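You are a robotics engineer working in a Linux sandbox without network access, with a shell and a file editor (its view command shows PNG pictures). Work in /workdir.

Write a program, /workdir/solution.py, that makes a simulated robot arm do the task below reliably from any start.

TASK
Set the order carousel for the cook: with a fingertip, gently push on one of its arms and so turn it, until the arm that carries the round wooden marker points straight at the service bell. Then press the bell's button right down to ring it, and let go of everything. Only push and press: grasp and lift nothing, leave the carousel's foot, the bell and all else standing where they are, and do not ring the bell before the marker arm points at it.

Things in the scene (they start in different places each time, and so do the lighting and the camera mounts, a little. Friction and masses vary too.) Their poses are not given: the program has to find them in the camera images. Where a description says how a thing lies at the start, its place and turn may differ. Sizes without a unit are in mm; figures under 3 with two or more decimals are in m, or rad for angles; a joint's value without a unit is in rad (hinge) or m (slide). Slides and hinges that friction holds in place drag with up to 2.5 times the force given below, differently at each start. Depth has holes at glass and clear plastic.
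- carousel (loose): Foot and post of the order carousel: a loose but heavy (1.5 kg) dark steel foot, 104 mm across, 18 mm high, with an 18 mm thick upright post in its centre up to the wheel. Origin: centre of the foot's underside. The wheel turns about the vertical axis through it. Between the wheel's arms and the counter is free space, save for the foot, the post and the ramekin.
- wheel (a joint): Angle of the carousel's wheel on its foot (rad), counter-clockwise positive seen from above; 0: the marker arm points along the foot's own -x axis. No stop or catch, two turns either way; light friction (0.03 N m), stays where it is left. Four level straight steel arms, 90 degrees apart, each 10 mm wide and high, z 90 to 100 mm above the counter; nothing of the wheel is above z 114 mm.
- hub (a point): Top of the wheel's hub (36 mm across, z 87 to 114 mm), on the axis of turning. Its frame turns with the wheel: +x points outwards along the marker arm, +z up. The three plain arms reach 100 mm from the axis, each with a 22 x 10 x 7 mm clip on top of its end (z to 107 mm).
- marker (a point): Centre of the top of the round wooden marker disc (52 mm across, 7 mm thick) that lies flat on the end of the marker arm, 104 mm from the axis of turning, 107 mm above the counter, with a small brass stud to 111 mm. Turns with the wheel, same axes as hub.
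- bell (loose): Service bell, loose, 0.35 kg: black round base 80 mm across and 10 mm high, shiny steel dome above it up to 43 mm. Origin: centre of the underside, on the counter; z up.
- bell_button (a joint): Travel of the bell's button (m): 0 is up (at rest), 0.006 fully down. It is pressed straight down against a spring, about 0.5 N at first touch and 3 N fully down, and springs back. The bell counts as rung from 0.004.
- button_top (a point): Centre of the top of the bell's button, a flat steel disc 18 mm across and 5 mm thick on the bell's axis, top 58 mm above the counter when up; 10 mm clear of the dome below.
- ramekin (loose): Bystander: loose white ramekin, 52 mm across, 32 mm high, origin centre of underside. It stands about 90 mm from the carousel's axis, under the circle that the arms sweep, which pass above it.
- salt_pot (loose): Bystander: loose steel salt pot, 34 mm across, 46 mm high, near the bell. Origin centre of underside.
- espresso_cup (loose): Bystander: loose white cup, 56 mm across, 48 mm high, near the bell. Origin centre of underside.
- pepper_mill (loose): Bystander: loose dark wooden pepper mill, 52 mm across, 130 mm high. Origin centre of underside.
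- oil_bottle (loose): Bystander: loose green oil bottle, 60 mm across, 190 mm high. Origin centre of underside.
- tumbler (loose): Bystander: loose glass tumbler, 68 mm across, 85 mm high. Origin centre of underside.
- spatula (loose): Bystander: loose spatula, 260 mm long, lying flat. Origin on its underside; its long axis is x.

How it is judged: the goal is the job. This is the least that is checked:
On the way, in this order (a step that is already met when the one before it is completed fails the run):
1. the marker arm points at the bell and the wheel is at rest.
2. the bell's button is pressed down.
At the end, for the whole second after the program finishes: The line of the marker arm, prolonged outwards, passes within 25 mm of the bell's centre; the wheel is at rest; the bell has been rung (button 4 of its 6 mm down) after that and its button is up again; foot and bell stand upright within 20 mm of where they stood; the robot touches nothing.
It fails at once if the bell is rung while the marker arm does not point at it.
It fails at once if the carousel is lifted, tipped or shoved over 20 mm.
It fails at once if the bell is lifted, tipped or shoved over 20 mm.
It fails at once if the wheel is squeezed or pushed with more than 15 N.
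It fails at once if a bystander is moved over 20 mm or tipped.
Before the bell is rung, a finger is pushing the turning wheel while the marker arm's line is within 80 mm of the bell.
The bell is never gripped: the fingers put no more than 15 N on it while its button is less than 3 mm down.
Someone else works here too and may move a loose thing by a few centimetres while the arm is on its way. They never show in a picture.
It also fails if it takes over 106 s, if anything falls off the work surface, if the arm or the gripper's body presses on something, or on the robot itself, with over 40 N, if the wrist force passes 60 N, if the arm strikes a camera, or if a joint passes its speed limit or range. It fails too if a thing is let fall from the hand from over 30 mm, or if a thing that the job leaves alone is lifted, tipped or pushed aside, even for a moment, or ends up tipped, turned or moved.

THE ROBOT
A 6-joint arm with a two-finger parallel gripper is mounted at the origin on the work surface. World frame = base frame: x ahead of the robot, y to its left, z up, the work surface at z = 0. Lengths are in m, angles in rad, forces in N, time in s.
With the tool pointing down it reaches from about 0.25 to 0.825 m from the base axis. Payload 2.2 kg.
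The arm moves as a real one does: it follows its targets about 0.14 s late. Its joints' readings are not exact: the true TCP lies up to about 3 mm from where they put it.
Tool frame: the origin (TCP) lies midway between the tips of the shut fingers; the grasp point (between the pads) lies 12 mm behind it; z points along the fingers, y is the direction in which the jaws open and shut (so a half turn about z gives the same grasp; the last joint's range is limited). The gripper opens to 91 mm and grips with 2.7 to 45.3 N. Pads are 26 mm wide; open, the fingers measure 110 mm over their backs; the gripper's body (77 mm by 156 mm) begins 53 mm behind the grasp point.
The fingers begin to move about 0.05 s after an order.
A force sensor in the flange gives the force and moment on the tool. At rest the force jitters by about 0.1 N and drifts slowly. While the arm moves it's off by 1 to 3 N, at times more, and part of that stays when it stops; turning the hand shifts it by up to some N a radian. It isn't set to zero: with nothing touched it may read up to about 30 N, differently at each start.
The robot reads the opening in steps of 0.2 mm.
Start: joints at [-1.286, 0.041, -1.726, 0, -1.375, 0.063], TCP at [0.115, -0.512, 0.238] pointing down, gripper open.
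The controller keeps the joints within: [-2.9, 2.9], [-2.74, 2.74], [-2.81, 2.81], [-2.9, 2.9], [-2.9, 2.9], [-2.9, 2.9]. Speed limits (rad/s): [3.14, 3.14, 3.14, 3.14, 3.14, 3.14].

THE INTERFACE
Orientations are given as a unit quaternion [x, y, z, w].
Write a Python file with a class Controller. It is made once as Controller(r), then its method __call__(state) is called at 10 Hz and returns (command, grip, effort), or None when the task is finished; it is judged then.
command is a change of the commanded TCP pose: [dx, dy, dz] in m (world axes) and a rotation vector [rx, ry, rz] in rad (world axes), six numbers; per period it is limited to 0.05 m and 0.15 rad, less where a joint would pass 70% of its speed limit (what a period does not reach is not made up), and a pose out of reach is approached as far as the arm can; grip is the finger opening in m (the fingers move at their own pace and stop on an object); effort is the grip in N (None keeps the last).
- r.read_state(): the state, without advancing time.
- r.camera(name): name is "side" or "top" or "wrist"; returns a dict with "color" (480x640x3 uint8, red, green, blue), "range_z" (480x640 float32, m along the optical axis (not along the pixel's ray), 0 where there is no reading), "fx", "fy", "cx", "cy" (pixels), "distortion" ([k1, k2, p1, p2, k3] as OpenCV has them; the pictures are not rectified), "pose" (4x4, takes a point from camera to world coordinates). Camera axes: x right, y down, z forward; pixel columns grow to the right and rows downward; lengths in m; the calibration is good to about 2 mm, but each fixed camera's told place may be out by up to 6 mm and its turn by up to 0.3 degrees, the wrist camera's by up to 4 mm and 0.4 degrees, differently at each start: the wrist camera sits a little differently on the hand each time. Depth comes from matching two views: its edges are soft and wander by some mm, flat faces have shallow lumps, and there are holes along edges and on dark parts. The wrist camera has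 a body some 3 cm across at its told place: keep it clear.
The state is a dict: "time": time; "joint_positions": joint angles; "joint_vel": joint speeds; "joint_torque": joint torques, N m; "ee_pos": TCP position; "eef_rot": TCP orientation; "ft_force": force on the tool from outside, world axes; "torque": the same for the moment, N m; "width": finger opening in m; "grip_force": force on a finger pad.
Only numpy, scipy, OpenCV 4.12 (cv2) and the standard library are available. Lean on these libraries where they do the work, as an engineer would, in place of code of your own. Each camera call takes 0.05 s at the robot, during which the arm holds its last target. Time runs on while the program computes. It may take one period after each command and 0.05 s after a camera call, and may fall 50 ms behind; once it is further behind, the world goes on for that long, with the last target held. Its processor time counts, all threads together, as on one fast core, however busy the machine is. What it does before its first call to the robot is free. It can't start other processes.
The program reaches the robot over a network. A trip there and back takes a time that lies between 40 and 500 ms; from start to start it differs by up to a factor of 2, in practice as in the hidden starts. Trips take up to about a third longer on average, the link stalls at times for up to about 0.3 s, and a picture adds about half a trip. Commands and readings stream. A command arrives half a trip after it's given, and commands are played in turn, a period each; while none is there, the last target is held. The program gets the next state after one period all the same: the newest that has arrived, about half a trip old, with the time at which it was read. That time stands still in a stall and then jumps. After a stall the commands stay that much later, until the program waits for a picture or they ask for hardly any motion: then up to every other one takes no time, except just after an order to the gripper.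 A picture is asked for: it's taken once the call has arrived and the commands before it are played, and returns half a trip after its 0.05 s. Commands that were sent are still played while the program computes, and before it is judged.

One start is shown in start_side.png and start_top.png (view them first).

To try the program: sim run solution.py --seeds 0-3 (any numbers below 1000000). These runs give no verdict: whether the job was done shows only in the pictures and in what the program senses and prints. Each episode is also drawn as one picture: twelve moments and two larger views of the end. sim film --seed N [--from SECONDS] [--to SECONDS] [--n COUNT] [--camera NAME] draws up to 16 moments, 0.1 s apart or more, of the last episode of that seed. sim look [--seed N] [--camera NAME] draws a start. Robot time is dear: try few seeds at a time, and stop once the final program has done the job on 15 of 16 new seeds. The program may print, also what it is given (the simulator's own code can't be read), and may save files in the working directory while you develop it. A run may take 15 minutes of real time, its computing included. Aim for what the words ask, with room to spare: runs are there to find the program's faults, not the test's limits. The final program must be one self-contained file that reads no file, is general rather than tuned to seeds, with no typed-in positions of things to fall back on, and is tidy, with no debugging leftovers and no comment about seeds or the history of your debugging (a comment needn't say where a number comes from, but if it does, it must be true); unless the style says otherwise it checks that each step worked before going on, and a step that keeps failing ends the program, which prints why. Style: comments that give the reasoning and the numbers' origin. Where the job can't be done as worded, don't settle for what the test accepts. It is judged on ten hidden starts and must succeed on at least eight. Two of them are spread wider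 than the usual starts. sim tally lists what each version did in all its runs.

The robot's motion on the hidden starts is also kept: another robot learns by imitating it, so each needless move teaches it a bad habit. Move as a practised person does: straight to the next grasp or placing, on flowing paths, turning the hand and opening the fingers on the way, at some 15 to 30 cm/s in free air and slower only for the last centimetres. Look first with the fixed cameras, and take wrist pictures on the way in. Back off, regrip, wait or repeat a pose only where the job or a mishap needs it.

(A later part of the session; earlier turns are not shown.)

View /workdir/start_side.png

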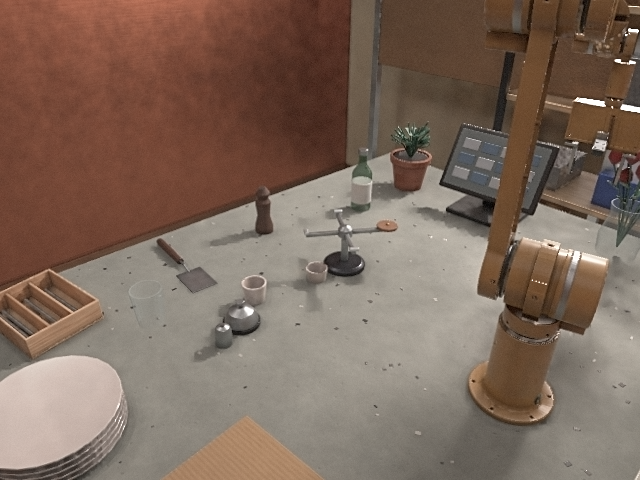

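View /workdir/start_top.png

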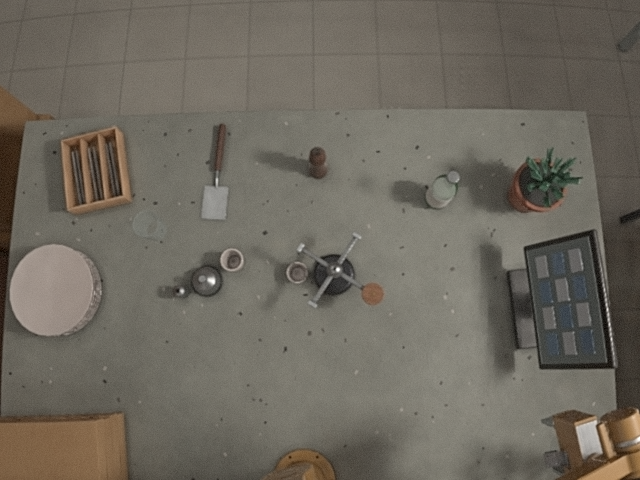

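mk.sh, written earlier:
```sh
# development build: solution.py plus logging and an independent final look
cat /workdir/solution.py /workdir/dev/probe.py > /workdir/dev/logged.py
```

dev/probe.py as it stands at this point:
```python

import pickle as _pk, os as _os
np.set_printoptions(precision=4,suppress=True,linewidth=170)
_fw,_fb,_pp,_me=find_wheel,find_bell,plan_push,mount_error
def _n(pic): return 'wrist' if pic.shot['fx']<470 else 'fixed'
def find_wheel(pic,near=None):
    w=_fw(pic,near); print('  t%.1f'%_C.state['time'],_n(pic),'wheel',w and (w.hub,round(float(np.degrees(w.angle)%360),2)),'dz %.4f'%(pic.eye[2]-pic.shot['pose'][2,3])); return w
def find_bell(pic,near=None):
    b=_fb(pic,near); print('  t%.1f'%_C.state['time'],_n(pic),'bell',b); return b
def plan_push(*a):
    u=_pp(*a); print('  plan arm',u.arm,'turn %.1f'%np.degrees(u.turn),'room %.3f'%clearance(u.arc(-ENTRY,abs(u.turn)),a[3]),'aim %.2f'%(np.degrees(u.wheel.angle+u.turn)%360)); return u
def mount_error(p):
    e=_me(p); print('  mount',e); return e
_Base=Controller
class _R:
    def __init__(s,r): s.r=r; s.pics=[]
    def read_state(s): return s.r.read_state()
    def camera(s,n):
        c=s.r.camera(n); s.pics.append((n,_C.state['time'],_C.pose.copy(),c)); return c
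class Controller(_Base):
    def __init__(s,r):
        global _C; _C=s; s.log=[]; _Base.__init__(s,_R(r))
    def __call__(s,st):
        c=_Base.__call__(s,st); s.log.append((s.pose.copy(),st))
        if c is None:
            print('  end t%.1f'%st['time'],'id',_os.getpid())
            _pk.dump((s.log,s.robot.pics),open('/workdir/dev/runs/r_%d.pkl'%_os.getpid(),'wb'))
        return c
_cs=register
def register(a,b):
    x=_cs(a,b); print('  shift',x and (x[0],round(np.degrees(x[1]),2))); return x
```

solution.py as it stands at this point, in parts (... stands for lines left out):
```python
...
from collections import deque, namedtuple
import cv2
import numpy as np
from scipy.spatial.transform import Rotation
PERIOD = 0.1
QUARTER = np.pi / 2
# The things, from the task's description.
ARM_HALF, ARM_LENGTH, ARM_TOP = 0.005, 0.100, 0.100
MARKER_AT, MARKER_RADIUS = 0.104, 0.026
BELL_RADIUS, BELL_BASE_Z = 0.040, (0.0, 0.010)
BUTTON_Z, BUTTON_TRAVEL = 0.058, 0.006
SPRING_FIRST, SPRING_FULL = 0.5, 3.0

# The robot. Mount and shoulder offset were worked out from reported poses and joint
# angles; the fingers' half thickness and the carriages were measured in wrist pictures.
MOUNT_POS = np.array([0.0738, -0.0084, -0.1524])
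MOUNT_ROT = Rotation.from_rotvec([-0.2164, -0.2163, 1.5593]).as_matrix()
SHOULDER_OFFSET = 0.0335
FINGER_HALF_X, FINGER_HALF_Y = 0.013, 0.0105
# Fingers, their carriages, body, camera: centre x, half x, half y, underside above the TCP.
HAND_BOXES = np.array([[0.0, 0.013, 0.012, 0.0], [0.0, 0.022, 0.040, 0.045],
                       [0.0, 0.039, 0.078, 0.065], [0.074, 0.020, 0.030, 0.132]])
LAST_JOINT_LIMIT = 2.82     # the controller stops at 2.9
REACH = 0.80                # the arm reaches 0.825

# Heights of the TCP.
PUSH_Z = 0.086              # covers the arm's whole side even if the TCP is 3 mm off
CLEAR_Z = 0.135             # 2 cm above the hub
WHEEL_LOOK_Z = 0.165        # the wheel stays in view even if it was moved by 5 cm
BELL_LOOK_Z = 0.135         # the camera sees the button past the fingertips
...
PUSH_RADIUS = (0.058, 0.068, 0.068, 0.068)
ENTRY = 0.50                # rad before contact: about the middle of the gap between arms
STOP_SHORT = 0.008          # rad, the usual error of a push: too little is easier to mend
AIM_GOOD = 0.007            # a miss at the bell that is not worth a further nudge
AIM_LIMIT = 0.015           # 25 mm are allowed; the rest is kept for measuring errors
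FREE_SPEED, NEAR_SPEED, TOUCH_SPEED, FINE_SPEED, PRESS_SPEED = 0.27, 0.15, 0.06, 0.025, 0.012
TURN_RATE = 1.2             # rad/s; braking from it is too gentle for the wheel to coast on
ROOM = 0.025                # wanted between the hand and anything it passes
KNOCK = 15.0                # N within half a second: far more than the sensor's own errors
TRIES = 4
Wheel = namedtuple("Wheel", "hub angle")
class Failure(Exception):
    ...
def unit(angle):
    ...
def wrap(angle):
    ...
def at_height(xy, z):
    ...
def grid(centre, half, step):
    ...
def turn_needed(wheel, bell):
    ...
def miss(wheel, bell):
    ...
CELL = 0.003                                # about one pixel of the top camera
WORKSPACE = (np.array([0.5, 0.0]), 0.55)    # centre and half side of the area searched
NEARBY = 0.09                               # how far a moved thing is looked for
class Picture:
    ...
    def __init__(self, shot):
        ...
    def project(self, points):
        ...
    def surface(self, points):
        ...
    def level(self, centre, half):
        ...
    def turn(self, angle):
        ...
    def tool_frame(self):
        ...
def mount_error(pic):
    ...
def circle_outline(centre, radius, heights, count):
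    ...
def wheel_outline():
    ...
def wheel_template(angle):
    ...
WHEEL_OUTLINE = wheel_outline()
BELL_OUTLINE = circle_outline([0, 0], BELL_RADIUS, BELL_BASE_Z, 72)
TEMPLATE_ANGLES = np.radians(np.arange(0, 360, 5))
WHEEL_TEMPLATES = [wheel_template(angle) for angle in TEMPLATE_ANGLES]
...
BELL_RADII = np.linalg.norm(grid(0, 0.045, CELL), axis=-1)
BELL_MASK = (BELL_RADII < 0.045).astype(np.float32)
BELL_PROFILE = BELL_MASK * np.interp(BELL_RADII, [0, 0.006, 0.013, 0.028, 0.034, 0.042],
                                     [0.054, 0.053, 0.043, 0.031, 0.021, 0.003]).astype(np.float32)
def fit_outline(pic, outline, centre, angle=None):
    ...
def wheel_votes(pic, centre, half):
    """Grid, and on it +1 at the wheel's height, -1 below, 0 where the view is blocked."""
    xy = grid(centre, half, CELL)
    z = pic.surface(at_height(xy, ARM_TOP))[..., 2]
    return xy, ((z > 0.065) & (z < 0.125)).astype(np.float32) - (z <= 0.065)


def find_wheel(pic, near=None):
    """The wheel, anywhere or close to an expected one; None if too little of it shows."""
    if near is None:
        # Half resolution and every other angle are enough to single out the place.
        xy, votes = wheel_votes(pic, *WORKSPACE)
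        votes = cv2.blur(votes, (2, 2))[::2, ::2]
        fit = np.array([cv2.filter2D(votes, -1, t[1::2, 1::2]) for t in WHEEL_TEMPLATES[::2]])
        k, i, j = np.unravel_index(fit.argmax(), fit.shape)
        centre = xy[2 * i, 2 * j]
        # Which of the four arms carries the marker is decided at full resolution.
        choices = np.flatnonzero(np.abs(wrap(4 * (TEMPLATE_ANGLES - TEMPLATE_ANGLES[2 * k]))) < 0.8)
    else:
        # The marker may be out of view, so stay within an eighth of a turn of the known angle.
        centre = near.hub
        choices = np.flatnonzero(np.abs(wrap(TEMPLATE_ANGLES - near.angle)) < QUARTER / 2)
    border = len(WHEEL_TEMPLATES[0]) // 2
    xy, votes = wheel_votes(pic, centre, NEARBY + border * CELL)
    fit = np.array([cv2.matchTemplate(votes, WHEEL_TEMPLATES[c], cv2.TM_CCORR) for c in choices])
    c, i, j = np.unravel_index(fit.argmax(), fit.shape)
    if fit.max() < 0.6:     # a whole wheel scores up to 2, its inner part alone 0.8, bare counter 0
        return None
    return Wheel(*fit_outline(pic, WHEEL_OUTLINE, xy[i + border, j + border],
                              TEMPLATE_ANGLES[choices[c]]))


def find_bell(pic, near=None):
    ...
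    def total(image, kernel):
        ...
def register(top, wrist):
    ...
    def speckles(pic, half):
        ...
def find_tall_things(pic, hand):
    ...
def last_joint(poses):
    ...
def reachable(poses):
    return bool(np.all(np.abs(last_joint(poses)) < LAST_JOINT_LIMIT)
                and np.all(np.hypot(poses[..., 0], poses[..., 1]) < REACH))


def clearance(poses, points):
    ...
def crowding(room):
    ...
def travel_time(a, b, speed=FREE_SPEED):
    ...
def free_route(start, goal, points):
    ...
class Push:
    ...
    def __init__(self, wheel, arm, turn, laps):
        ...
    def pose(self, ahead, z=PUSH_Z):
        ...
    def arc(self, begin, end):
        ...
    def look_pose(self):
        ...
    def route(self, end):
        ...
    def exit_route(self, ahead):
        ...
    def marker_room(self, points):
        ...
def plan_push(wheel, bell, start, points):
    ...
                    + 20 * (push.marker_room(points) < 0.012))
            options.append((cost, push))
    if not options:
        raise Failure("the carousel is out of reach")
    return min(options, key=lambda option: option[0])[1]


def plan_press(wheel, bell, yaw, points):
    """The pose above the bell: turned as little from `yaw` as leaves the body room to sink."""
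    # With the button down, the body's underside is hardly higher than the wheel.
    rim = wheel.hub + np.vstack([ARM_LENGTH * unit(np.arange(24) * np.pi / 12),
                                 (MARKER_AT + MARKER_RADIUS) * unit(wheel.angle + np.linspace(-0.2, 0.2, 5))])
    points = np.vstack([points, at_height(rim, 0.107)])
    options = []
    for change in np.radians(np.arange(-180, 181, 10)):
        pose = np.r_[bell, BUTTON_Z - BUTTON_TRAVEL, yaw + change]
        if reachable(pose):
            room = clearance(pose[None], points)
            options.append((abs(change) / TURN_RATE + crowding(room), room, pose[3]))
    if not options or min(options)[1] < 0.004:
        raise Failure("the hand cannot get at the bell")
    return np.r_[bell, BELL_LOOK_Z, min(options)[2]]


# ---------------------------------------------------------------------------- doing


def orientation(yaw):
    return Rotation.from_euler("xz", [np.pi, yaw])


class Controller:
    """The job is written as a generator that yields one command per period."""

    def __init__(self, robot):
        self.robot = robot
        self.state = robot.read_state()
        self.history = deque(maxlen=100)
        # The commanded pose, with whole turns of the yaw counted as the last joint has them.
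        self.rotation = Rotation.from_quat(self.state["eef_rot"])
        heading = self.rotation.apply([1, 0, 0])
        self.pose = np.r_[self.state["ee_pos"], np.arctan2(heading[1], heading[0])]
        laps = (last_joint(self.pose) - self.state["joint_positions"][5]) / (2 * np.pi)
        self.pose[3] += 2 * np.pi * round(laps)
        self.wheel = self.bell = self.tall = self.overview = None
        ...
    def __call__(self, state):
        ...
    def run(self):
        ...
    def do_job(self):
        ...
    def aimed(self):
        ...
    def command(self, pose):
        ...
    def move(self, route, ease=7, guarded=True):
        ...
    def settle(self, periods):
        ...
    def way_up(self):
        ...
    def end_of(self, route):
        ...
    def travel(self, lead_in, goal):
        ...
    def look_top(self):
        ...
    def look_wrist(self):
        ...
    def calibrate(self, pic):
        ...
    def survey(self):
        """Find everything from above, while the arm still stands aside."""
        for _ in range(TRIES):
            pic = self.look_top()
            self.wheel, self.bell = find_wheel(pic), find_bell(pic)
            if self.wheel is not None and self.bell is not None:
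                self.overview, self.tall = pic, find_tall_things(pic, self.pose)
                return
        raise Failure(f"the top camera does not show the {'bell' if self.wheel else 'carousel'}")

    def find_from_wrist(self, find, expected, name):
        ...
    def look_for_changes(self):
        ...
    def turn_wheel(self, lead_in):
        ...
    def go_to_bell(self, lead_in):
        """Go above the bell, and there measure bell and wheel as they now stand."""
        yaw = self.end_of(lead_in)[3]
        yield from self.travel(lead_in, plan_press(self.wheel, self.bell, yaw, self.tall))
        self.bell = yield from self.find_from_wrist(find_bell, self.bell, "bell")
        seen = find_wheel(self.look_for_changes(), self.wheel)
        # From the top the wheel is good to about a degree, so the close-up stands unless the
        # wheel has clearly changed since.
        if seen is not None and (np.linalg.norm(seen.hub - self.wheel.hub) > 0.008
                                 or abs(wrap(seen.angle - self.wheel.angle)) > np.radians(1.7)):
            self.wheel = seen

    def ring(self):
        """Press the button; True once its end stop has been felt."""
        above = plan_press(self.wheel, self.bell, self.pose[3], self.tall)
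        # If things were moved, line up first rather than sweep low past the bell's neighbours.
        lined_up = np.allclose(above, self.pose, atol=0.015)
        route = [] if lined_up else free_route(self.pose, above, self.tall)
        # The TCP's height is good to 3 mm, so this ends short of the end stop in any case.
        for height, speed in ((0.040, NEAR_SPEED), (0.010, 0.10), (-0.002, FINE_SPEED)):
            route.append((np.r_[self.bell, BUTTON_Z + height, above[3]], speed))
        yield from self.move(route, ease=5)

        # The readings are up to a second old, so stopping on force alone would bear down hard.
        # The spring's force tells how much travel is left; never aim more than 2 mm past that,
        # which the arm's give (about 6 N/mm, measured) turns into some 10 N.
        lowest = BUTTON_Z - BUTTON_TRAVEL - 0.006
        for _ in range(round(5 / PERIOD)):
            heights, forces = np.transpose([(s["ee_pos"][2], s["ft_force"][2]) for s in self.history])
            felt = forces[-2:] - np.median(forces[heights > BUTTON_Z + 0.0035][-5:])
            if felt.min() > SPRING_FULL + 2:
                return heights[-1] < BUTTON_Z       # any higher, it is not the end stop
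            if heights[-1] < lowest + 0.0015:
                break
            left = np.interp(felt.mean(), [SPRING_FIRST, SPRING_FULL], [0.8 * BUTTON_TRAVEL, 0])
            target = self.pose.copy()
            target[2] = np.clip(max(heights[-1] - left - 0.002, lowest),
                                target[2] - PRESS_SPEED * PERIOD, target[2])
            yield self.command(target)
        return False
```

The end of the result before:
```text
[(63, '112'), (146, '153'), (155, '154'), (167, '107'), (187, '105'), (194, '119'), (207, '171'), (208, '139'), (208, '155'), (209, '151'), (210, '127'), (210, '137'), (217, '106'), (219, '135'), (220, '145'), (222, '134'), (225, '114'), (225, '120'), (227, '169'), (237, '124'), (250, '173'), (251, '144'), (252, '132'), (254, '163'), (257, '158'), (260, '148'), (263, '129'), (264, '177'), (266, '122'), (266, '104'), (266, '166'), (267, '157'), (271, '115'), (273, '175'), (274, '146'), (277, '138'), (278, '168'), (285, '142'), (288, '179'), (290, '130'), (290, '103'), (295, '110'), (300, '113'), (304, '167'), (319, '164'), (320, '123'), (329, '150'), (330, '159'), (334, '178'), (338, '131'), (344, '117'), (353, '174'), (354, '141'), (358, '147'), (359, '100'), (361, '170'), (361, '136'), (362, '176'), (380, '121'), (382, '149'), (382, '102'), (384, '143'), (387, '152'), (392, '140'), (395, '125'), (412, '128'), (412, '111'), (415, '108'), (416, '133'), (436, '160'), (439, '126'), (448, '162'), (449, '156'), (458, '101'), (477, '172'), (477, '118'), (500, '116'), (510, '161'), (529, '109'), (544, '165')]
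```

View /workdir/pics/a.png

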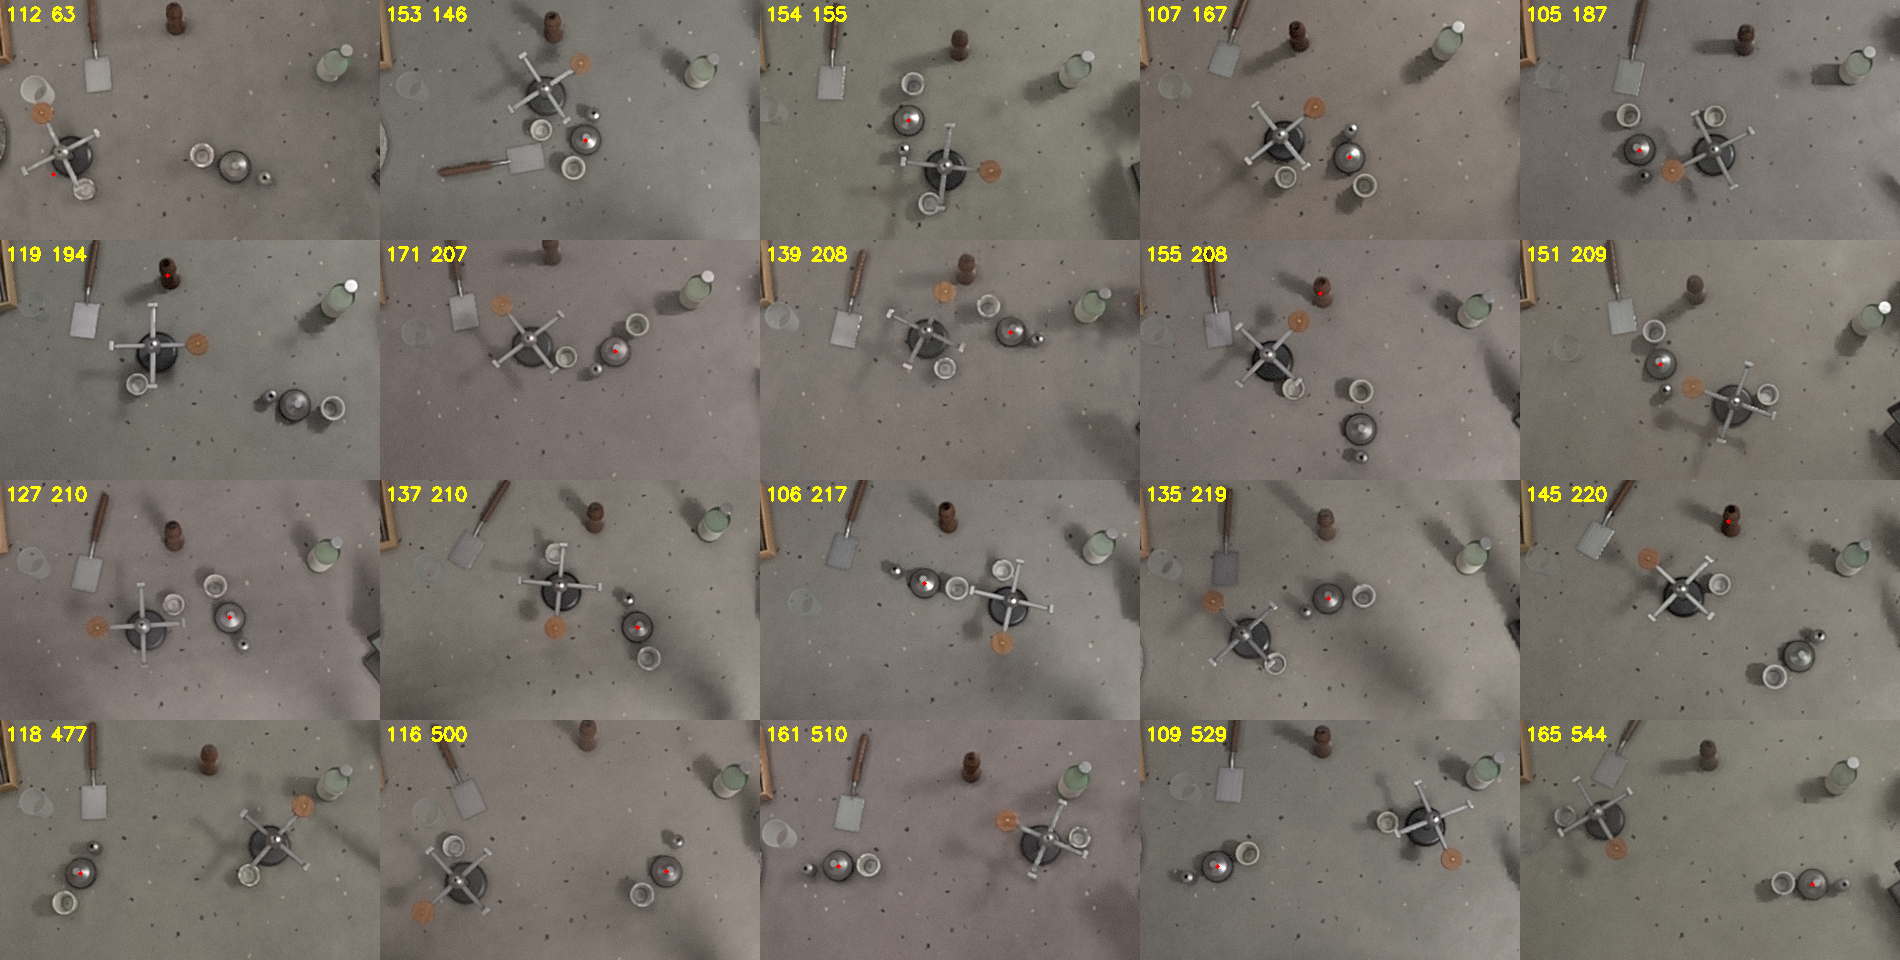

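```bash
cd /workdir; python3 - <<'E'
s=open('solution.py').read()
def rep(a,b,n=1):
    global s
    assert s.count(a)==n,a
    s=s.replace(a,b)
def between(a,b,new):
    global s
    i=s.index(a); j=s.index(b,i) if b else len(s); s=s[:i]+new+s[j:]
between("# The robot. Mount","MOUNT_POS","""# The robot. Camera mount and shoulder offset were worked out from reported poses and joint
# angles; the shut fingers' half thickness was measured where they lay against an arm.
""")
between("# Fingers, their","LAST_JOINT","""# Fingers, body, camera: centre x, half x, half y, and the underside's height above the TCP.
HAND_BOXES = np.array([[0.0, FINGER_HALF_X, FINGER_HALF_Y, 0.0], [0.0, 0.039, 0.078, 0.065],
                       [MOUNT_POS[0], 0.020, 0.030, 0.132]])
""")
between("def plan_press","# ---------------------------------------------------------------------------- doing",'''def plan_press(wheel, bell, yaw, points):
    """The pose above the bell, turned as little from `yaw` as leaves the hand room to sink.

    With the button down the gripper's body is still 10 mm above the marker, but the pepper
    mill and the bottle are taller. And if the bell stands close to the carousel, the marker
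    ends up beside the button: then the fingertip, which is wider than the button, presses a
    little off centre, and the camera keeps to a side from which the marker hides little.
    """
    marker = wheel.hub + MARKER_AT * unit(wheel.angle)
    options = []
    for change in np.radians(np.arange(-180, 181, 10)):
        pressed = np.r_[bell, BUTTON_Z - BUTTON_TRAVEL, yaw + change]
        if not reachable(pressed):
            continue
        axes = np.array([unit(pressed[3]), unit(pressed[3] + QUARTER)])
        room = clearance(pressed[None], points)
        # At the marker's height the bell's sight cone is 29 mm in radius, 26 mm towards the camera.
        hidden = max(0.0, MARKER_RADIUS + 0.029 - np.linalg.norm(bell + 0.026 * axes[0] - marker))
        for aside in (0.0, 0.003, 0.006, 0.009):
            tip = bell + aside * unit(wheel.angle)
            outside = np.maximum(np.abs(axes @ (marker - tip)) - [FINGER_HALF_X, FINGER_HALF_Y], 0)
            gap = np.linalg.norm(outside) - MARKER_RADIUS
            covers = abs(axes[1] @ (bell - tip)) < 0.007    # the button's centre stays under the tip
            if covers and min(room, gap) > 0.002:
                cost = (abs(change) / TURN_RATE + crowding(room) + crowding(4 * gap)
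                        + 150 * hidden + 100 * aside)
                options.append((cost, np.r_[tip, BELL_LOOK_Z, pressed[3]]))
    if not options:
        raise Failure("the hand cannot get at the bell")
    return min(options, key=lambda option: option[0])[1]


''')
rep("atol=0.015","atol=0.008")
rep("((0.040, NEAR_SPEED), (0.010, 0.10), (-0.002, FINE_SPEED)):","((0.055, NEAR_SPEED), (0.010, 0.12), (-0.002, FINE_SPEED)):")
rep("np.r_[self.bell, BUTTON_Z + height, above[3]]","np.r_[above[:2], BUTTON_Z + height, above[3]]")
rep('''def find_wheel(pic, near=None):
    """The wheel, anywhere or close to an expected one; None if too little of it shows."""
''','''def find_wheel(pic, near=None, least=0.6):
    """The wheel, anywhere or close to an expected one; None if its match is below `least`.

    Bare counter scores 0, the wheel's middle in a close-up about 1, the whole from above 1.5.
    """
''')
rep("fit.max() < 0.6:     # a whole wheel scores up to 2, its inner part alone 0.8, bare counter 0","fit.max() < least:")
rep("seen = find_wheel(self.look_for_changes(), self.wheel)","seen = find_wheel(self.look_for_changes(), self.wheel, least=1.1)")
rep("find_wheel(pic), find_bell(pic)","find_wheel(pic, least=1.1), find_bell(pic)")
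open('solution.py','w').write(s)
p=open('dev/probe.py').read().replace('def find_wheel(pic,near=None):\n    w=_fw(pic,near)','def find_wheel(pic,near=None,least=.6):\n    w=_fw(pic,near,least)'); open('dev/probe.py','w').write(p)
E
sh dev/mk.sh; for s in 12 153 165 139; do sim run dev/logged.py --seeds $s & done; wait
```

```bash
cd /workdir; cat solution.py; awk 'length>100' solution.py
```

```text
seed 12: ran (16.78 s, 0.08 s of it while the program computed)
  peaks (forces smoothed over 0.04 s; joint_speed as a share of its limit): {'wrist_N': 8.76, 'joint_speed': 0.38}
  printed:
      t0.0 fixed wheel (array([ 0.625 , -0.0476]), 144.08) dz 0.0044
      t0.0 fixed bell [0.6024 0.1023]
      plan arm 0 turn -45.5 room 0.060 aim 98.54
      shift (array([-0.0015, -0.0045]), np.float64(0.8))
      mount [ 0.0016 -0.0001  0.    ]
      t3.5 wrist wheel (array([ 0.6213, -0.0516]), 143.92) dz -0.0061
      t3.5 fixed bell [0.5993 0.098 ]
      plan arm 0 turn -45.6 room 0.060 aim 98.37
      t7.2 wrist wheel (array([ 0.6221, -0.0508]), 100.23) dz -0.0061
      t10.2 wrist bell [0.5977 0.0955]
      t10.2 fixed wheel (array([ 0.6209, -0.0512]), 99.47) dz 0.0046
    Rung. The marker's line passes 1 mm from the bell's centre.
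      end t15.1 id 24383
seed 139: ran (18.36 s, 0.09 s of it while the program computed)
  peaks (forces smoothed over 0.04 s; joint_speed as a share of its limit): {'wrist_N': 7.97, 'joint_speed': 0.4}
  printed:
      t0.0 fixed wheel (array([0.6192, 0.0373]), 335.92) dz -0.0103
      t0.0 fixed bell [ 0.6426 -0.1726]
      plan arm 2 turn -59.5 room 0.060 aim 276.37
      shift (array([-0.006 ,  0.0015]), np.float64(0.6))
      mount [-0.0017 -0.001   0.    ]
      t3.9 wrist wheel (array([0.6151, 0.0391]), 335.99) dz -0.0040
      t3.9 fixed bell [ 0.6378 -0.1721]
      plan arm 2 turn -59.8 room 0.060 aim 276.14
      t8.1 wrist wheel (array([0.6171, 0.0399]), 278.03) dz -0.0041
      t11.7 wrist bell [ 0.6374 -0.1717]
      t11.7 fixed wheel (array([0.6155, 0.0376]), 275.16) dz -0.0104
    Rung. The marker's line passes 0 mm from the bell's centre.
      end t16.6 id 24385
seed 153: ran (19.05 s, 0.08 s of it while the program computed)
  peaks (forces smoothed over 0.04 s; joint_speed as a share of its limit): {'wrist_N': 11.99, 'joint_speed': 0.42}
  printed:
      t0.0 fixed wheel (array([0.6288, 0.0484]), 304.63) dz 0.0042
      t0.0 fixed bell [ 0.517  -0.0539]
      plan arm 3 turn -82.2 room 0.060 aim 222.47
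      shift (array([-0.0045, -0.0075]), np.float64(0.8))
      mount [0.001  0.0008 0.    ]
      t4.0 wrist wheel (array([0.6243, 0.0413]), 304.47) dz -0.0036
      t4.0 fixed bell [ 0.5113 -0.0609]
      plan arm 3 turn -82.3 room 0.060 aim 222.13
      t8.9 wrist wheel (array([0.6255, 0.0421]), 224.31) dz -0.0037
      t11.6 wrist bell [ 0.5138 -0.0593]
      t11.6 fixed wheel None dz 0.0042
    Rung. The marker's line passes 4 mm from the bell's centre.
      end t17.2 id 24380
seed 165: ran (19.87 s, 0.08 s of it while the program computed)
  peaks (forces smoothed over 0.04 s; joint_speed as a share of its limit): {'wrist_N': 9.37, 'joint_speed': 0.32}
  printed:
      t0.0 fixed wheel (array([0.5985, 0.2435]), 212.84) dz 0.0005
      t0.0 fixed bell [ 0.4441 -0.2851]
      plan arm 1 turn 40.9 room 0.060 aim 253.72
      shift (array([0.0015, 0.0045]), np.float64(0.6))
      mount [ 0.0014 -0.0008  0.    ]
      t4.4 wrist wheel (array([0.5998, 0.2458]), 212.8) dz -0.0012
      t4.4 fixed bell [ 0.4467 -0.282 ]
      plan arm 1 turn 41.0 room 0.060 aim 253.82
      t8.5 wrist wheel (array([0.5989, 0.2476]), 252.2) dz -0.0016
      t12.9 wrist bell [ 0.4458 -0.283 ]
      t12.9 fixed wheel (array([0.6009, 0.2455]), 252.87) dz 0.0005
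    Rung. The marker's line passes 1 mm from the bell's centre.
      end t18.1 id 24389
seed 12 drawn, picture: /workdir/pics/film_32_12.png
1 run
seed 139 drawn, picture: /workdir/pics/film_34_139.png
1 run
seed 153 drawn, picture: /workdir/pics/film_31_153.png
1 run
seed 165 drawn, picture: /workdir/pics/film_33_165.png
1 run
```

```text
"""Turn the order carousel until its marker points at the bell, then ring the bell.

The hand points down throughout, fingers shut, so a pose is (x, y, z, yaw); yaw is the
heading of the tool's x axis, the side that carries the wrist camera.

1. The top camera finds wheel, bell and tall things; an arm and a direction are chosen.
2. Above the gap behind that arm the wrist camera measures the wheel again.
3. The fingertip sinks into the gap and pushes the arm round, the hand turning with it.
   Just short of the aim a wrist picture tells exactly how much is left to push.
4. Above the bell, bell and wheel are measured once more. Only if the aim holds is the
   button pressed, until the force sensor feels its end stop.

Every picture halts the arm, so pictures are taken only where it must slow down anyway.
"""
from collections import deque, namedtuple

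import cv2
import numpy as np
from scipy.spatial.transform import Rotation

PERIOD = 0.1
QUARTER = np.pi / 2

# The things, from the task's description.
ARM_HALF, ARM_LENGTH, ARM_TOP = 0.005, 0.100, 0.100
MARKER_AT, MARKER_RADIUS = 0.104, 0.026
BELL_RADIUS, BELL_BASE_Z = 0.040, (0.0, 0.010)
BUTTON_Z, BUTTON_TRAVEL = 0.058, 0.006
SPRING_FIRST, SPRING_FULL = 0.5, 3.0

# The robot. Camera mount and shoulder offset were worked out from reported poses and joint
# angles; the shut fingers' half thickness was measured where they lay against an arm.
MOUNT_POS = np.array([0.0738, -0.0084, -0.1524])
MOUNT_ROT = Rotation.from_rotvec([-0.2164, -0.2163, 1.5593]).as_matrix()
SHOULDER_OFFSET = 0.0335
FINGER_HALF_X, FINGER_HALF_Y = 0.013, 0.0105
# Fingers, body, camera: centre x, half x, half y, and the underside's height above the TCP.
HAND_BOXES = np.array([[0.0, FINGER_HALF_X, FINGER_HALF_Y, 0.0], [0.0, 0.039, 0.078, 0.065],
                       [MOUNT_POS[0], 0.020, 0.030, 0.132]])
LAST_JOINT_LIMIT = 2.82     # the controller stops at 2.9
REACH = 0.80                # the arm reaches 0.825

# Heights of the TCP.
PUSH_Z = 0.086              # covers the arm's whole side even if the TCP is 3 mm off
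CLEAR_Z = 0.135             # 2 cm above the hub
WHEEL_LOOK_Z = 0.165        # the wheel stays in view even if it was moved by 5 cm
BELL_LOOK_Z = 0.135         # the camera sees the button past the fingertips

# Where the fingertip pushes, by arm (0 carries the marker): as far out as keeps the
# finger 7 mm or more from the disc, which begins at 78 mm, and from the clips, at 90 mm.
PUSH_RADIUS = (0.058, 0.068, 0.068, 0.068)
ENTRY = 0.50                # rad before contact: about the middle of the gap between arms
STOP_SHORT = 0.008          # rad, the usual error of a push: too little is easier to mend
AIM_GOOD = 0.007            # a miss at the bell that is not worth a further nudge
AIM_LIMIT = 0.015           # 25 mm are allowed; the rest is kept for measuring errors

FREE_SPEED, NEAR_SPEED, TOUCH_SPEED, FINE_SPEED, PRESS_SPEED = 0.27, 0.15, 0.06, 0.025, 0.012
TURN_RATE = 1.2             # rad/s; braking from it is too gentle for the wheel to coast on
ROOM = 0.025                # wanted between the hand and anything it passes
KNOCK = 15.0                # N within half a second: far more than the sensor's own errors
TRIES = 4

Wheel = namedtuple("Wheel", "hub angle")


class Failure(Exception):
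    """A step that cannot be made to work; the message says why."""


def unit(angle):
    return np.stack([np.cos(angle), np.sin(angle)], -1)


def wrap(angle):
    return (angle + np.pi) % (2 * np.pi) - np.pi


def at_height(xy, z):
    return np.concatenate([xy, np.broadcast_to(z, xy.shape[:-1])[..., None]], -1)


def grid(centre, half, step):
    """Square grid of 2-D points, indexed [first coordinate, second coordinate]."""
    n = round(half / step)
    ticks = np.arange(-n, n + 1) * step
    return np.stack(np.meshgrid(ticks, ticks, indexing="ij"), -1) + centre


def turn_needed(wheel, bell):
    """The shorter turn that makes the marker arm point at the bell."""
    dx, dy = bell - wheel.hub
    return wrap(np.arctan2(dy, dx) - wheel.angle)


def miss(wheel, bell):
    """Arc, at the bell's distance, by which the marker arm's line misses the bell."""
    return abs(turn_needed(wheel, bell)) * np.linalg.norm(bell - wheel.hub)


# ---------------------------------------------------------------------------- seeing

CELL = 0.003                                # about one pixel of the top camera
WORKSPACE = (np.array([0.5, 0.0]), 0.55)    # centre and half side of the area searched
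NEARBY = 0.09                               # how far a moved thing is looked for


class Picture:
    """One camera picture, read by projecting world points into it."""

    def __init__(self, shot):
        self.shot = shot
        self.rot = shot["pose"][:3, :3]
        self.eye = shot["pose"][:3, 3].copy()
        self.color = cv2.GaussianBlur(shot["color"].astype(np.float32), (0, 0), 0.7)

    def project(self, points):
        """Pixels (-1 if far out of view) and depths of an m x n x 3 array of points.

        Written out because cv2.projectPoints also builds Jacobians, which takes too long.
        """
        s = self.shot
        k1, k2, p1, p2, k3 = map(float, s["distortion"])
        local = ((points - self.eye) @ self.rot).astype(np.float32)
        x, y = local[..., 0] / local[..., 2], local[..., 1] / local[..., 2]
        r2 = x * x + y * y
        gain = 1 + r2 * (k1 + r2 * (k2 + r2 * k3))
        u = s["fx"] * (x * gain + 2 * p1 * x * y + p2 * (r2 + 2 * x * x)) + s["cx"]
        v = s["fy"] * (y * gain + 2 * p2 * x * y + p1 * (r2 + 2 * y * y)) + s["cy"]
        pixels = np.dstack([u, v]).astype(np.float32)
        pixels[r2 > 1.2] = -1       # further out the distortion folds back into the picture
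        return pixels, local[..., 2]

    def surface(self, points):
        """What the camera sees along the rays through the points; NaN without a reading."""
        pixels, depth = self.project(points)
        seen = cv2.remap(self.shot["range_z"], pixels, None, cv2.INTER_NEAREST)
        ratio = np.where(seen > 0, seen / depth, np.nan)
        return self.eye + (points - self.eye) * ratio[..., None]

    def level(self, centre, half):
        """Correct the camera's height so that the counter round `centre` lies at z = 0."""
        z = self.surface(at_height(grid(centre, half, half / 25), 0.0))[..., 2]
        z = z[np.abs(z) < 0.015]
        if len(z) > 100:
            self.eye[2] -= np.median(z)

    def turn(self, angle):
        """Turn the camera about the vertical."""
        self.rot = Rotation.from_euler("z", angle).as_matrix() @ self.rot

    def tool_frame(self):
        """Wrist pictures: the tool's rotation and position when the picture was taken."""
        rot = self.shot["pose"][:3, :3] @ MOUNT_ROT.T
        return rot, self.shot["pose"][:3, 3] - rot @ MOUNT_POS


def mount_error(pic):
    """How far, in tool axes, a wrist picture shows the shut fingers from where they are."""
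    rot, tcp = pic.tool_frame()
    y, z = np.meshgrid(np.arange(-0.025, 0.025, 0.0004), np.arange(-0.045, -0.015, 0.001))
    face = np.dstack([np.full_like(y, FINGER_HALF_X), y, z])
    seen = (pic.surface(face @ rot.T + tcp) - tcp) @ rot
    on = np.abs(seen[..., 0] - FINGER_HALF_X) < 0.008
    rows = [row[keep] for row, keep in zip(seen, on) if keep.sum() > 20]
    if len(rows) < 10:
        raise Failure("the wrist camera does not see the shut fingers")
    across = np.median([(row[0, 1] + row[-1, 1]) / 2 for row in rows])
    return np.array([np.median(np.vstack(rows)[:, 0]) - FINGER_HALF_X, across, 0.0])


def circle_outline(centre, radius, heights, count):
    """Outline rows: point x, y, outward normal x, y, bottom z, top z."""
    normals = unit(np.arange(count) * 2 * np.pi / count)
    return np.c_[centre + radius * normals, normals, np.tile(heights, (count, 1))]


def wheel_outline():
    """The marker's rim and the sides of the arms between the hub and the disc or clips.

    Their corners are rounded: in close-ups the edges show a little inside the stated sizes.
    """
    rows = list(circle_outline([MARKER_AT, 0], 0.0255, (0.102, 0.105), 40))
    for arm in range(4):
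        along, across = unit(arm * QUARTER), unit((arm + 1) * QUARTER)
        for r in np.arange(0.025, 0.085 if arm else 0.074, 0.003):
            rows += [[*(r * along + n * 0.0041), *n, 0.094, 0.096] for n in (across, -across)]
    return np.array(rows)


def wheel_template(angle):
    """Positive on arms and marker, negative between them, each part summing to one."""
    xy = grid(0, 0.141, CELL) @ np.array([unit(angle), unit(angle + QUARTER)]).T
    size = np.abs(xy)
    gap = np.minimum(np.maximum(size.min(-1) - ARM_HALF, size.max(-1) - ARM_LENGTH),
                     np.linalg.norm(xy - [MARKER_AT, 0], axis=-1) - MARKER_RADIUS)
    on, off = gap < 0, (gap > 0.009) & (gap < 0.022)    # depth edges are soft in between
    return (on / on.sum() - off / off.sum()).astype(np.float32)


WHEEL_OUTLINE = wheel_outline()
BELL_OUTLINE = circle_outline([0, 0], BELL_RADIUS, BELL_BASE_Z, 72)
TEMPLATE_ANGLES = np.radians(np.arange(0, 360, 5))
WHEEL_TEMPLATES = [wheel_template(angle) for angle in TEMPLATE_ANGLES]
# The bell's height over the radius, with button and rim blurred as depth pictures show them.
BELL_RADII = np.linalg.norm(grid(0, 0.045, CELL), axis=-1)
BELL_MASK = (BELL_RADII < 0.045).astype(np.float32)
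BELL_PROFILE = BELL_MASK * np.interp(BELL_RADII, [0, 0.006, 0.013, 0.028, 0.034, 0.042],
                                     [0.054, 0.053, 0.043, 0.031, 0.021, 0.003]).astype(np.float32)


def fit_outline(pic, outline, centre, angle=None):
    """Slide an outline onto the colour edges, which unlike depth edges do not wander.

    Returns centre and angle. Without an angle the thing is round and darker than the counter.
    """
    round_dark = angle is None
    angle = angle or 0.0
    offsets = np.linspace(-0.016, 0.016, 161)
    pitch = offsets[1] - offsets[0]
    for span in (0.006, 0.002, 0.0006):
        rot = np.array([unit(angle), unit(angle + QUARTER)])
        arms, normals = outline[:, :2] @ rot, outline[:, 2:4] @ rot
        # A side that faces the camera shows its lower edge, one that faces away its upper edge.
        facing = ((pic.eye[:2] - centre - arms) * normals).sum(1) > 0
        z = np.where(facing, outline[:, 4], outline[:, 5])[:, None]
        lines = at_height((centre + arms)[:, None] + normals[:, None] * offsets[:, None], z)
        pixels, depth = pic.project(lines)
        color = cv2.remap(pic.color, pixels, None, cv2.INTER_LINEAR, borderValue=[np.nan] * 3)
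        slope = np.gradient(color, axis=1) * (depth / pic.shot["fx"] / pitch)[..., None]
        edge = np.maximum(slope.mean(-1), 0) if round_dark else np.sqrt((slope ** 2).mean(-1))
        # Saturate, so that a few glints cannot outvote a long faint edge; skip what is covered.
        edge = np.nan_to_num(edge / (edge + 12))
        edge[(pic.surface(lines)[:, 60:101, 2] > z + 0.03).any(1)] = 0
        ticks = np.linspace(-span, span, 11)
        turns = [0.0] if round_dark else ticks / ARM_LENGTH
        trials = np.stack(np.meshgrid(ticks, ticks, turns), -1).reshape(-1, 3)
        lever = arms[:, 0] * normals[:, 1] - arms[:, 1] * normals[:, 0]
        columns = ((np.c_[normals, lever] @ trials.T - offsets[0]) / pitch).astype(np.float32)
        rows = np.repeat(np.arange(len(edge), dtype=np.float32)[:, None], len(trials), 1)
        best = trials[cv2.remap(edge, columns, rows, cv2.INTER_LINEAR).sum(0).argmax()]
        centre, angle = centre + best[:2], angle + best[2]
    return centre, angle


def wheel_votes(pic, centre, half):
    """Grid, and on it +1 at the wheel's height, -1 below, 0 where the view is blocked."""
    xy = grid(centre, half, CELL)
    z = pic.surface(at_height(xy, ARM_TOP))[..., 2]
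    return xy, ((z > 0.065) & (z < 0.125)).astype(np.float32) - (z <= 0.065)


def find_wheel(pic, near=None, least=0.6):
    """The wheel, anywhere or close to an expected one; None if its match is below `least`.

    Bare counter scores 0, the wheel's middle in a close-up about 1, the whole from above 1.5.
    """
    if near is None:
        # Half resolution and every other angle are enough to single out the place.
        xy, votes = wheel_votes(pic, *WORKSPACE)
        votes = cv2.blur(votes, (2, 2))[::2, ::2]
        fit = np.array([cv2.filter2D(votes, -1, t[1::2, 1::2]) for t in WHEEL_TEMPLATES[::2]])
        k, i, j = np.unravel_index(fit.argmax(), fit.shape)
        centre = xy[2 * i, 2 * j]
        # Which of the four arms carries the marker is decided at full resolution.
        choices = np.flatnonzero(np.abs(wrap(4 * (TEMPLATE_ANGLES - TEMPLATE_ANGLES[2 * k]))) < 0.8)
    else:
        # The marker may be out of view, so stay within an eighth of a turn of the known angle.
        centre = near.hub
        choices = np.flatnonzero(np.abs(wrap(TEMPLATE_ANGLES - near.angle)) < QUARTER / 2)
    border = len(WHEEL_TEMPLATES[0]) // 2
    xy, votes = wheel_votes(pic, centre, NEARBY + border * CELL)
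    fit = np.array([cv2.matchTemplate(votes, WHEEL_TEMPLATES[c], cv2.TM_CCORR) for c in choices])
    c, i, j = np.unravel_index(fit.argmax(), fit.shape)
    if fit.max() < least:
        return None
    return Wheel(*fit_outline(pic, WHEEL_OUTLINE, xy[i + border, j + border],
                              TEMPLATE_ANGLES[choices[c]]))


def find_bell(pic, near=None):
    """The bell's centre, anywhere or close to an expected one; None if it does not show."""
    area = WORKSPACE if near is None else (near, NEARBY + 0.045)
    xy = grid(*area, CELL)
    # A slanting close-up stretches the dome's near side, so it takes more rays to cover it.
    seen = pic.surface(at_height(xy if near is None else grid(*area, CELL / 2), 0.025))
    # Anything higher than the bell, with the stray readings along its edges, is only in the way.
    high = cv2.dilate((seen[..., 2] > 0.075).astype(np.uint8), np.ones((5, 5), np.uint8))
    seen = seen[(high == 0) & np.isfinite(seen[..., 2])]
    cells = np.rint((seen[:, :2] - xy[0, 0]) / CELL).astype(int)
    inside = ((cells >= 0) & (cells < len(xy))).all(1)
    z, valid = np.zeros((2, len(xy), len(xy)), np.float32)
    z[tuple(cells[inside].T)] = seen[inside, 2]
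    valid[tuple(cells[inside].T)] = 1

    def total(image, kernel):
        return cv2.filter2D(image, -1, kernel, borderType=cv2.BORDER_CONSTANT)

    count = total(valid, BELL_MASK)
    squares = total(z * z, BELL_MASK) - 2 * total(z, BELL_PROFILE) + total(valid, BELL_PROFILE ** 2)
    error = np.where(count > 0.6 * BELL_MASK.sum(), squares / np.maximum(count, 1), np.inf)
    if error.min() > 0.009 ** 2:    # the bell fits to about 5 mm rms, other things to 12 or so
        return None
    return fit_outline(pic, BELL_OUTLINE, xy.reshape(-1, 2)[error.argmin()])[0]


def register(top, wrist):
    """Shift and turn of the counter in a wrist picture against a top one; None if unsure.

    The cameras may disagree by nearly as much as someone may move a thing, so this is read
< truncated lines 310-466 >
...he wrist needless turning
                    + 0.4 * (push.arm == 0)                 # the disc leaves a shorter lever
                    # The bottle is 16 mm thicker at the marker's height than at its top.
                    + 20 * (push.marker_room(points) < 0.012))
            options.append((cost, push))
    if not options:
        raise Failure("the carousel is out of reach")
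    return min(options, key=lambda option: option[0])[1]


def plan_press(wheel, bell, yaw, points):
    """The pose above the bell, turned as little from `yaw` as leaves the hand room to sink.

    With the button down the gripper's body is still 10 mm above the marker, but the pepper
    mill and the bottle are taller. And if the bell stands close to the carousel, the marker
    ends up beside the button: then the fingertip, which is wider than the button, presses a
    little off centre, and the camera keeps to a side from which the marker hides little.
    """
    marker = wheel.hub + MARKER_AT * unit(wheel.angle)
    options = []
    for change in np.radians(np.arange(-180, 181, 10)):
        pressed = np.r_[bell, BUTTON_Z - BUTTON_TRAVEL, yaw + change]
        if not reachable(pressed):
            continue
        axes = np.array([unit(pressed[3]), unit(pressed[3] + QUARTER)])
        room = clearance(pressed[None], points)
        # At the marker's height the bell's sight cone is 29 mm in radius, 26 mm towards the camera.
        hidden = max(0.0, MARKER_RADIUS + 0.029 - np.linalg.norm(bell + 0.026 * axes[0] - marker))
        for aside in (0.0, 0.003, 0.006, 0.009):
            tip = bell + aside * unit(wheel.angle)
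            outside = np.maximum(np.abs(axes @ (marker - tip)) - [FINGER_HALF_X, FINGER_HALF_Y], 0)
            gap = np.linalg.norm(outside) - MARKER_RADIUS
            covers = abs(axes[1] @ (bell - tip)) < 0.007    # the button's centre stays under the tip
            if covers and min(room, gap) > 0.002:
                cost = (abs(change) / TURN_RATE + crowding(room) + crowding(4 * gap)
                        + 150 * hidden + 100 * aside)
                options.append((cost, np.r_[tip, BELL_LOOK_Z, pressed[3]]))
    if not options:
        raise Failure("the hand cannot get at the bell")
    return min(options, key=lambda option: option[0])[1]


# ---------------------------------------------------------------------------- doing


def orientation(yaw):
    return Rotation.from_euler("xz", [np.pi, yaw])


class Controller:
    """The job is written as a generator that yields one command per period."""

    def __init__(self, robot):
        self.robot = robot
        self.state = robot.read_state()
        self.history = deque(maxlen=100)
        # The commanded pose, with whole turns of the yaw counted as the last joint has them.
        self.rotation = Rotation.from_quat(self.state["eef_rot"])
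        heading = self.rotation.apply([1, 0, 0])
        self.pose = np.r_[self.state["ee_pos"], np.arctan2(heading[1], heading[0])]
        laps = (last_joint(self.pose) - self.state["joint_positions"][5]) / (2 * np.pi)
        self.pose[3] += 2 * np.pi * round(laps)
        self.wheel = self.bell = self.tall = self.overview = None
        self.mount_error = None         # of the wrist camera's place, in tool axes
        self.mount_turn = 0.0           # of the wrist camera's heading
        self.top_shift = np.zeros(2)    # takes the top camera's places to the wrist camera's
        self.script = self.run()

    def __call__(self, state):
        self.state = state
        self.history.append(state)
        return next(self.script, None)

    def run(self):
        try:
            yield from self.do_job()
            print(f"Rung. The marker's line passes {1000 * miss(self.wheel, self.bell):.0f} mm "
                  "from the bell's centre.")
        except Failure as failure:
            print(f"Stopped: {failure}.")
        # Done or not, let go of everything.
        if self.pose[2] < BELL_LOOK_Z - 0.02:
            yield from self.move(self.way_up(), ease=4, guarded=False)

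    def do_job(self):
        self.survey()
        # The way out of one step is played together with the way to the next, without a stop.
        lead_in = []
        for _ in range(TRIES):
            if not self.aimed():
                lead_in = yield from self.turn_wheel(lead_in)
            if self.aimed():
                yield from self.go_to_bell(lead_in)
                lead_in = []
            if self.aimed():
                if (yield from self.ring()):
                    return
                lead_in = self.way_up()
        raise Failure("the button's end stop was not felt" if self.aimed()
                      else "the marker still misses the bell")

    def aimed(self):
        return miss(self.wheel, self.bell) <= AIM_LIMIT

    # ---- moving

    def command(self, pose):
        """The change of the commanded pose that leads to `pose`, with the fingers shut."""
        rotation = orientation(pose[3])
        change = np.r_[pose[:3] - self.pose[:3], (rotation * self.rotation.inv()).as_rotvec()]
        self.pose, self.rotation = np.array(pose), rotation
        return change, 0.0, 10.0

    def move(self, route, ease=7, guarded=True):
        """Play a route in one sweep, averaged over `ease` periods to round corners and ends."""
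        poses = np.array([self.pose] + [pose for pose, _ in route])
        times = np.cumsum([0] + [travel_time(a, b, speed) for a, (b, speed) in zip(poses, route)])
        ticks = np.linspace(0, times[-1], int(times[-1] / PERIOD) + 2)
        window = np.hanning(ease + 2)[1:-1]
        path = [np.convolve(np.pad(np.interp(ticks, times, axis), ease - 1, "edge"),
                            window / window.sum(), "valid") for axis in poses.T]
        for count, pose in enumerate(np.transpose(path)[1:]):
            yield self.command(pose)
            if guarded and count >= 5:
                if np.linalg.norm(self.state["ft_force"] - self.history[-6]["ft_force"]) > KNOCK:
                    raise Failure("the hand ran into something")

    def settle(self, periods):
        for _ in range(periods):
            yield self.command(self.pose)

    def way_up(self):
        return [(np.r_[self.pose[:2], BELL_LOOK_Z, self.pose[3]], NEAR_SPEED)]

    def end_of(self, route):
        return route[-1][0] if route else self.pose

    def travel(self, lead_in, goal):
        yield from self.move(lead_in + free_route(self.end_of(lead_in), goal, self.tall))

    # ---- looking

    def look_top(self):
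        pic = Picture(self.robot.camera("top"))
        pic.level(*WORKSPACE)
        pic.eye[:2] += self.top_shift
        return pic

    def look_wrist(self):
        """A wrist picture, its pose corrected by the fingers and the counter that it shows."""
        yield from self.settle(1)       # the arm runs 0.14 s behind its targets
        pic = Picture(self.robot.camera("wrist"))
        rot, tcp = pic.tool_frame()
        if np.linalg.norm(tcp - self.pose[:3]) > 0.012:
            raise Failure("the arm did not arrive where it was sent")
        pic.level(pic.eye[:2], 0.15)
        if self.mount_error is None:
            self.calibrate(pic)
        else:
            pic.turn(-self.mount_turn)
            pic.eye -= rot @ self.mount_error
        return pic

    def calibrate(self, pic):
        """Bring fingers, wrist camera and top camera into line, from the first wrist picture.

        The heading is taken from the top camera, which also gives the direction to the bell.
        The place is taken from the fingers, because they do the touching.
        """
        shift, self.mount_turn = register(self.overview, pic) or (None, 0.0)
        pic.turn(-self.mount_turn)
        self.mount_error = mount_error(pic)
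        correction = -pic.tool_frame()[0] @ self.mount_error
        pic.eye += correction
        if shift is not None:
            self.top_shift = shift + correction[:2]
        else:
            # The hub does as well, unless it differs by more than the cameras' errors explain.
            shift = (find_wheel(pic, self.wheel) or self.wheel).hub - self.wheel.hub
            self.top_shift = shift * (np.linalg.norm(shift) < 0.016)
        self.bell = self.bell + self.top_shift
        self.tall[:, :2] += self.top_shift

    def survey(self):
        """Find everything from above, while the arm still stands aside."""
        for _ in range(TRIES):
            pic = self.look_top()
            self.wheel, self.bell = find_wheel(pic, least=1.1), find_bell(pic)
            if self.wheel is not None and self.bell is not None:
                self.overview, self.tall = pic, find_tall_things(pic, self.pose)
                return
        raise Failure(f"the top camera does not show the {'bell' if self.wheel else 'carousel'}")

    def find_from_wrist(self, find, expected, name):
        """Find a thing in a wrist picture; if it does not show, draw back for a wider view."""
        for attempt in range(3):
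            if attempt:
                back = np.r_[-0.025 * unit(self.pose[3]), 0.05, 0]
                yield from self.travel([], self.pose + back)
            found = find((yield from self.look_wrist()), expected)
            if found is not None:
                return found
        raise Failure(f"the wrist camera does not show the {name}")

    def look_for_changes(self):
        """A new top picture. Tall things are only ever added: the arm may hide some."""
        pic = self.look_top()
        self.tall = np.vstack([self.tall, find_tall_things(pic, self.pose)])
        return pic

    # ---- the steps

    def turn_wheel(self, lead_in):
        """Push the wheel to the aim, and return the way out of it."""
        push = plan_push(self.wheel, self.bell, self.end_of(lead_in), self.tall)
        for _ in range(TRIES):
            yield from self.travel(lead_in, push.look_pose())
            lead_in = []
            self.wheel = yield from self.find_from_wrist(find_wheel, self.wheel, "wheel")
            bell = find_bell(self.look_for_changes(), self.bell)
            if bell is not None:
                self.bell = bell
            push = plan_push(self.wheel, self.bell, self.pose, self.tall)
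            if abs(push.look_pose()[3] - self.pose[3]) < QUARTER / 2:
                break       # still the same gap, as it is unless things were moved
        else:
            raise Failure("the carousel does not stay where it was seen")

        ahead = abs(push.turn) - STOP_SHORT
        route = push.route(ahead)
        if np.linalg.norm(push.look_pose()[:2] - self.pose[:2]) > 0.015:
            route.insert(0, (push.pose(-ENTRY, CLEAR_Z), NEAR_SPEED))   # over the gap first
        yield from self.move(route)
        yield from self.settle(1)
        close_up = yield from self.look_wrist()
        expected = Wheel(push.wheel.hub, push.wheel.angle + push.way * ahead)
        self.wheel = find_wheel(close_up, expected)
        if self.wheel is None:
            raise Failure("the wheel is not at the fingertip after the push")

        # The finger lies against the arm, so from here the wheel follows it degree for degree.
        # `reached` is how far round the finger really was when the picture was taken.
        trailing = self.pose[:2] - close_up.tool_frame()[1][:2]
        reached = ahead + push.way * trailing @ unit(self.pose[3] + QUARTER) / PUSH_RADIUS[push.arm]
        left = push.way * turn_needed(self.wheel, self.bell)
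        if miss(self.wheel, self.bell) > AIM_GOOD and 0 < left < 0.3:
            if reachable(push.pose(reached + left)):
                ahead = reached + left
                yield from self.move([(push.pose(ahead), FINE_SPEED)], ease=3)
                yield from self.settle(2)
        self.wheel = Wheel(self.wheel.hub, self.wheel.angle + push.way * max(ahead - reached, 0))
        return push.exit_route(ahead)

    def go_to_bell(self, lead_in):
        """Go above the bell, and there measure bell and wheel as they now stand."""
        yaw = self.end_of(lead_in)[3]
        yield from self.travel(lead_in, plan_press(self.wheel, self.bell, yaw, self.tall))
        self.bell = yield from self.find_from_wrist(find_bell, self.bell, "bell")
        seen = find_wheel(self.look_for_changes(), self.wheel, least=1.1)
        # From the top the wheel is good to about a degree, so the close-up stands unless the
        # wheel has clearly changed since.
        if seen is not None and (np.linalg.norm(seen.hub - self.wheel.hub) > 0.008
                                 or abs(wrap(seen.angle - self.wheel.angle)) > np.radians(1.7)):
            self.wheel = seen

    def ring(self):
        """Press the button; True once its end stop has been felt."""
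        above = plan_press(self.wheel, self.bell, self.pose[3], self.tall)
        # If things were moved, line up first rather than sweep low past the bell's neighbours.
        lined_up = np.allclose(above, self.pose, atol=0.008)
        route = [] if lined_up else free_route(self.pose, above, self.tall)
        # The TCP's height is good to 3 mm, so this ends short of the end stop in any case.
        for height, speed in ((0.055, NEAR_SPEED), (0.010, 0.12), (-0.002, FINE_SPEED)):
            route.append((np.r_[above[:2], BUTTON_Z + height, above[3]], speed))
        yield from self.move(route, ease=5)

        # The readings are up to a second old, so stopping on force alone would bear down hard.
        # The spring's force tells how much travel is left; never aim more than 2 mm past that,
        # which the arm's give (about 6 N/mm, measured) turns into some 10 N.
        lowest = BUTTON_Z - BUTTON_TRAVEL - 0.006
        for _ in range(round(5 / PERIOD)):
            heights, forces = np.transpose([(s["ee_pos"][2], s["ft_force"][2]) for s in self.history])
            felt = forces[-2:] - np.median(forces[heights > BUTTON_Z + 0.0035][-5:])
            if felt.min() > SPRING_FULL + 2:
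                return heights[-1] < BUTTON_Z       # any higher, it is not the end stop
            if heights[-1] < lowest + 0.0015:
                break
            left = np.interp(felt.mean(), [SPRING_FIRST, SPRING_FULL], [0.8 * BUTTON_TRAVEL, 0])
            target = self.pose.copy()
            target[2] = np.clip(max(heights[-1] - left - 0.002, lowest),
                                target[2] - PRESS_SPEED * PERIOD, target[2])
            yield self.command(target)
        return False
    turned = [cv2.warpAffine(patch, cv2.getRotationMatrix2D(middle, -d, 1), patch.shape) for d in degrees]
    robot = (z > 0.3) | ((np.linalg.norm(seen[..., :2] - hand[:2], axis=-1) < 0.11) & (z > hand[2] - 0.01))
        route = [(self.pose(-0.9 * ENTRY, 0.125), NEAR_SPEED), (self.pose(-0.6 * ENTRY), NEAR_SPEED)]
            covers = abs(axes[1] @ (bell - tip)) < 0.007    # the button's centre stays under the tip
            heights, forces = np.transpose([(s["ee_pos"][2], s["ft_force"][2]) for s in self.history])
```

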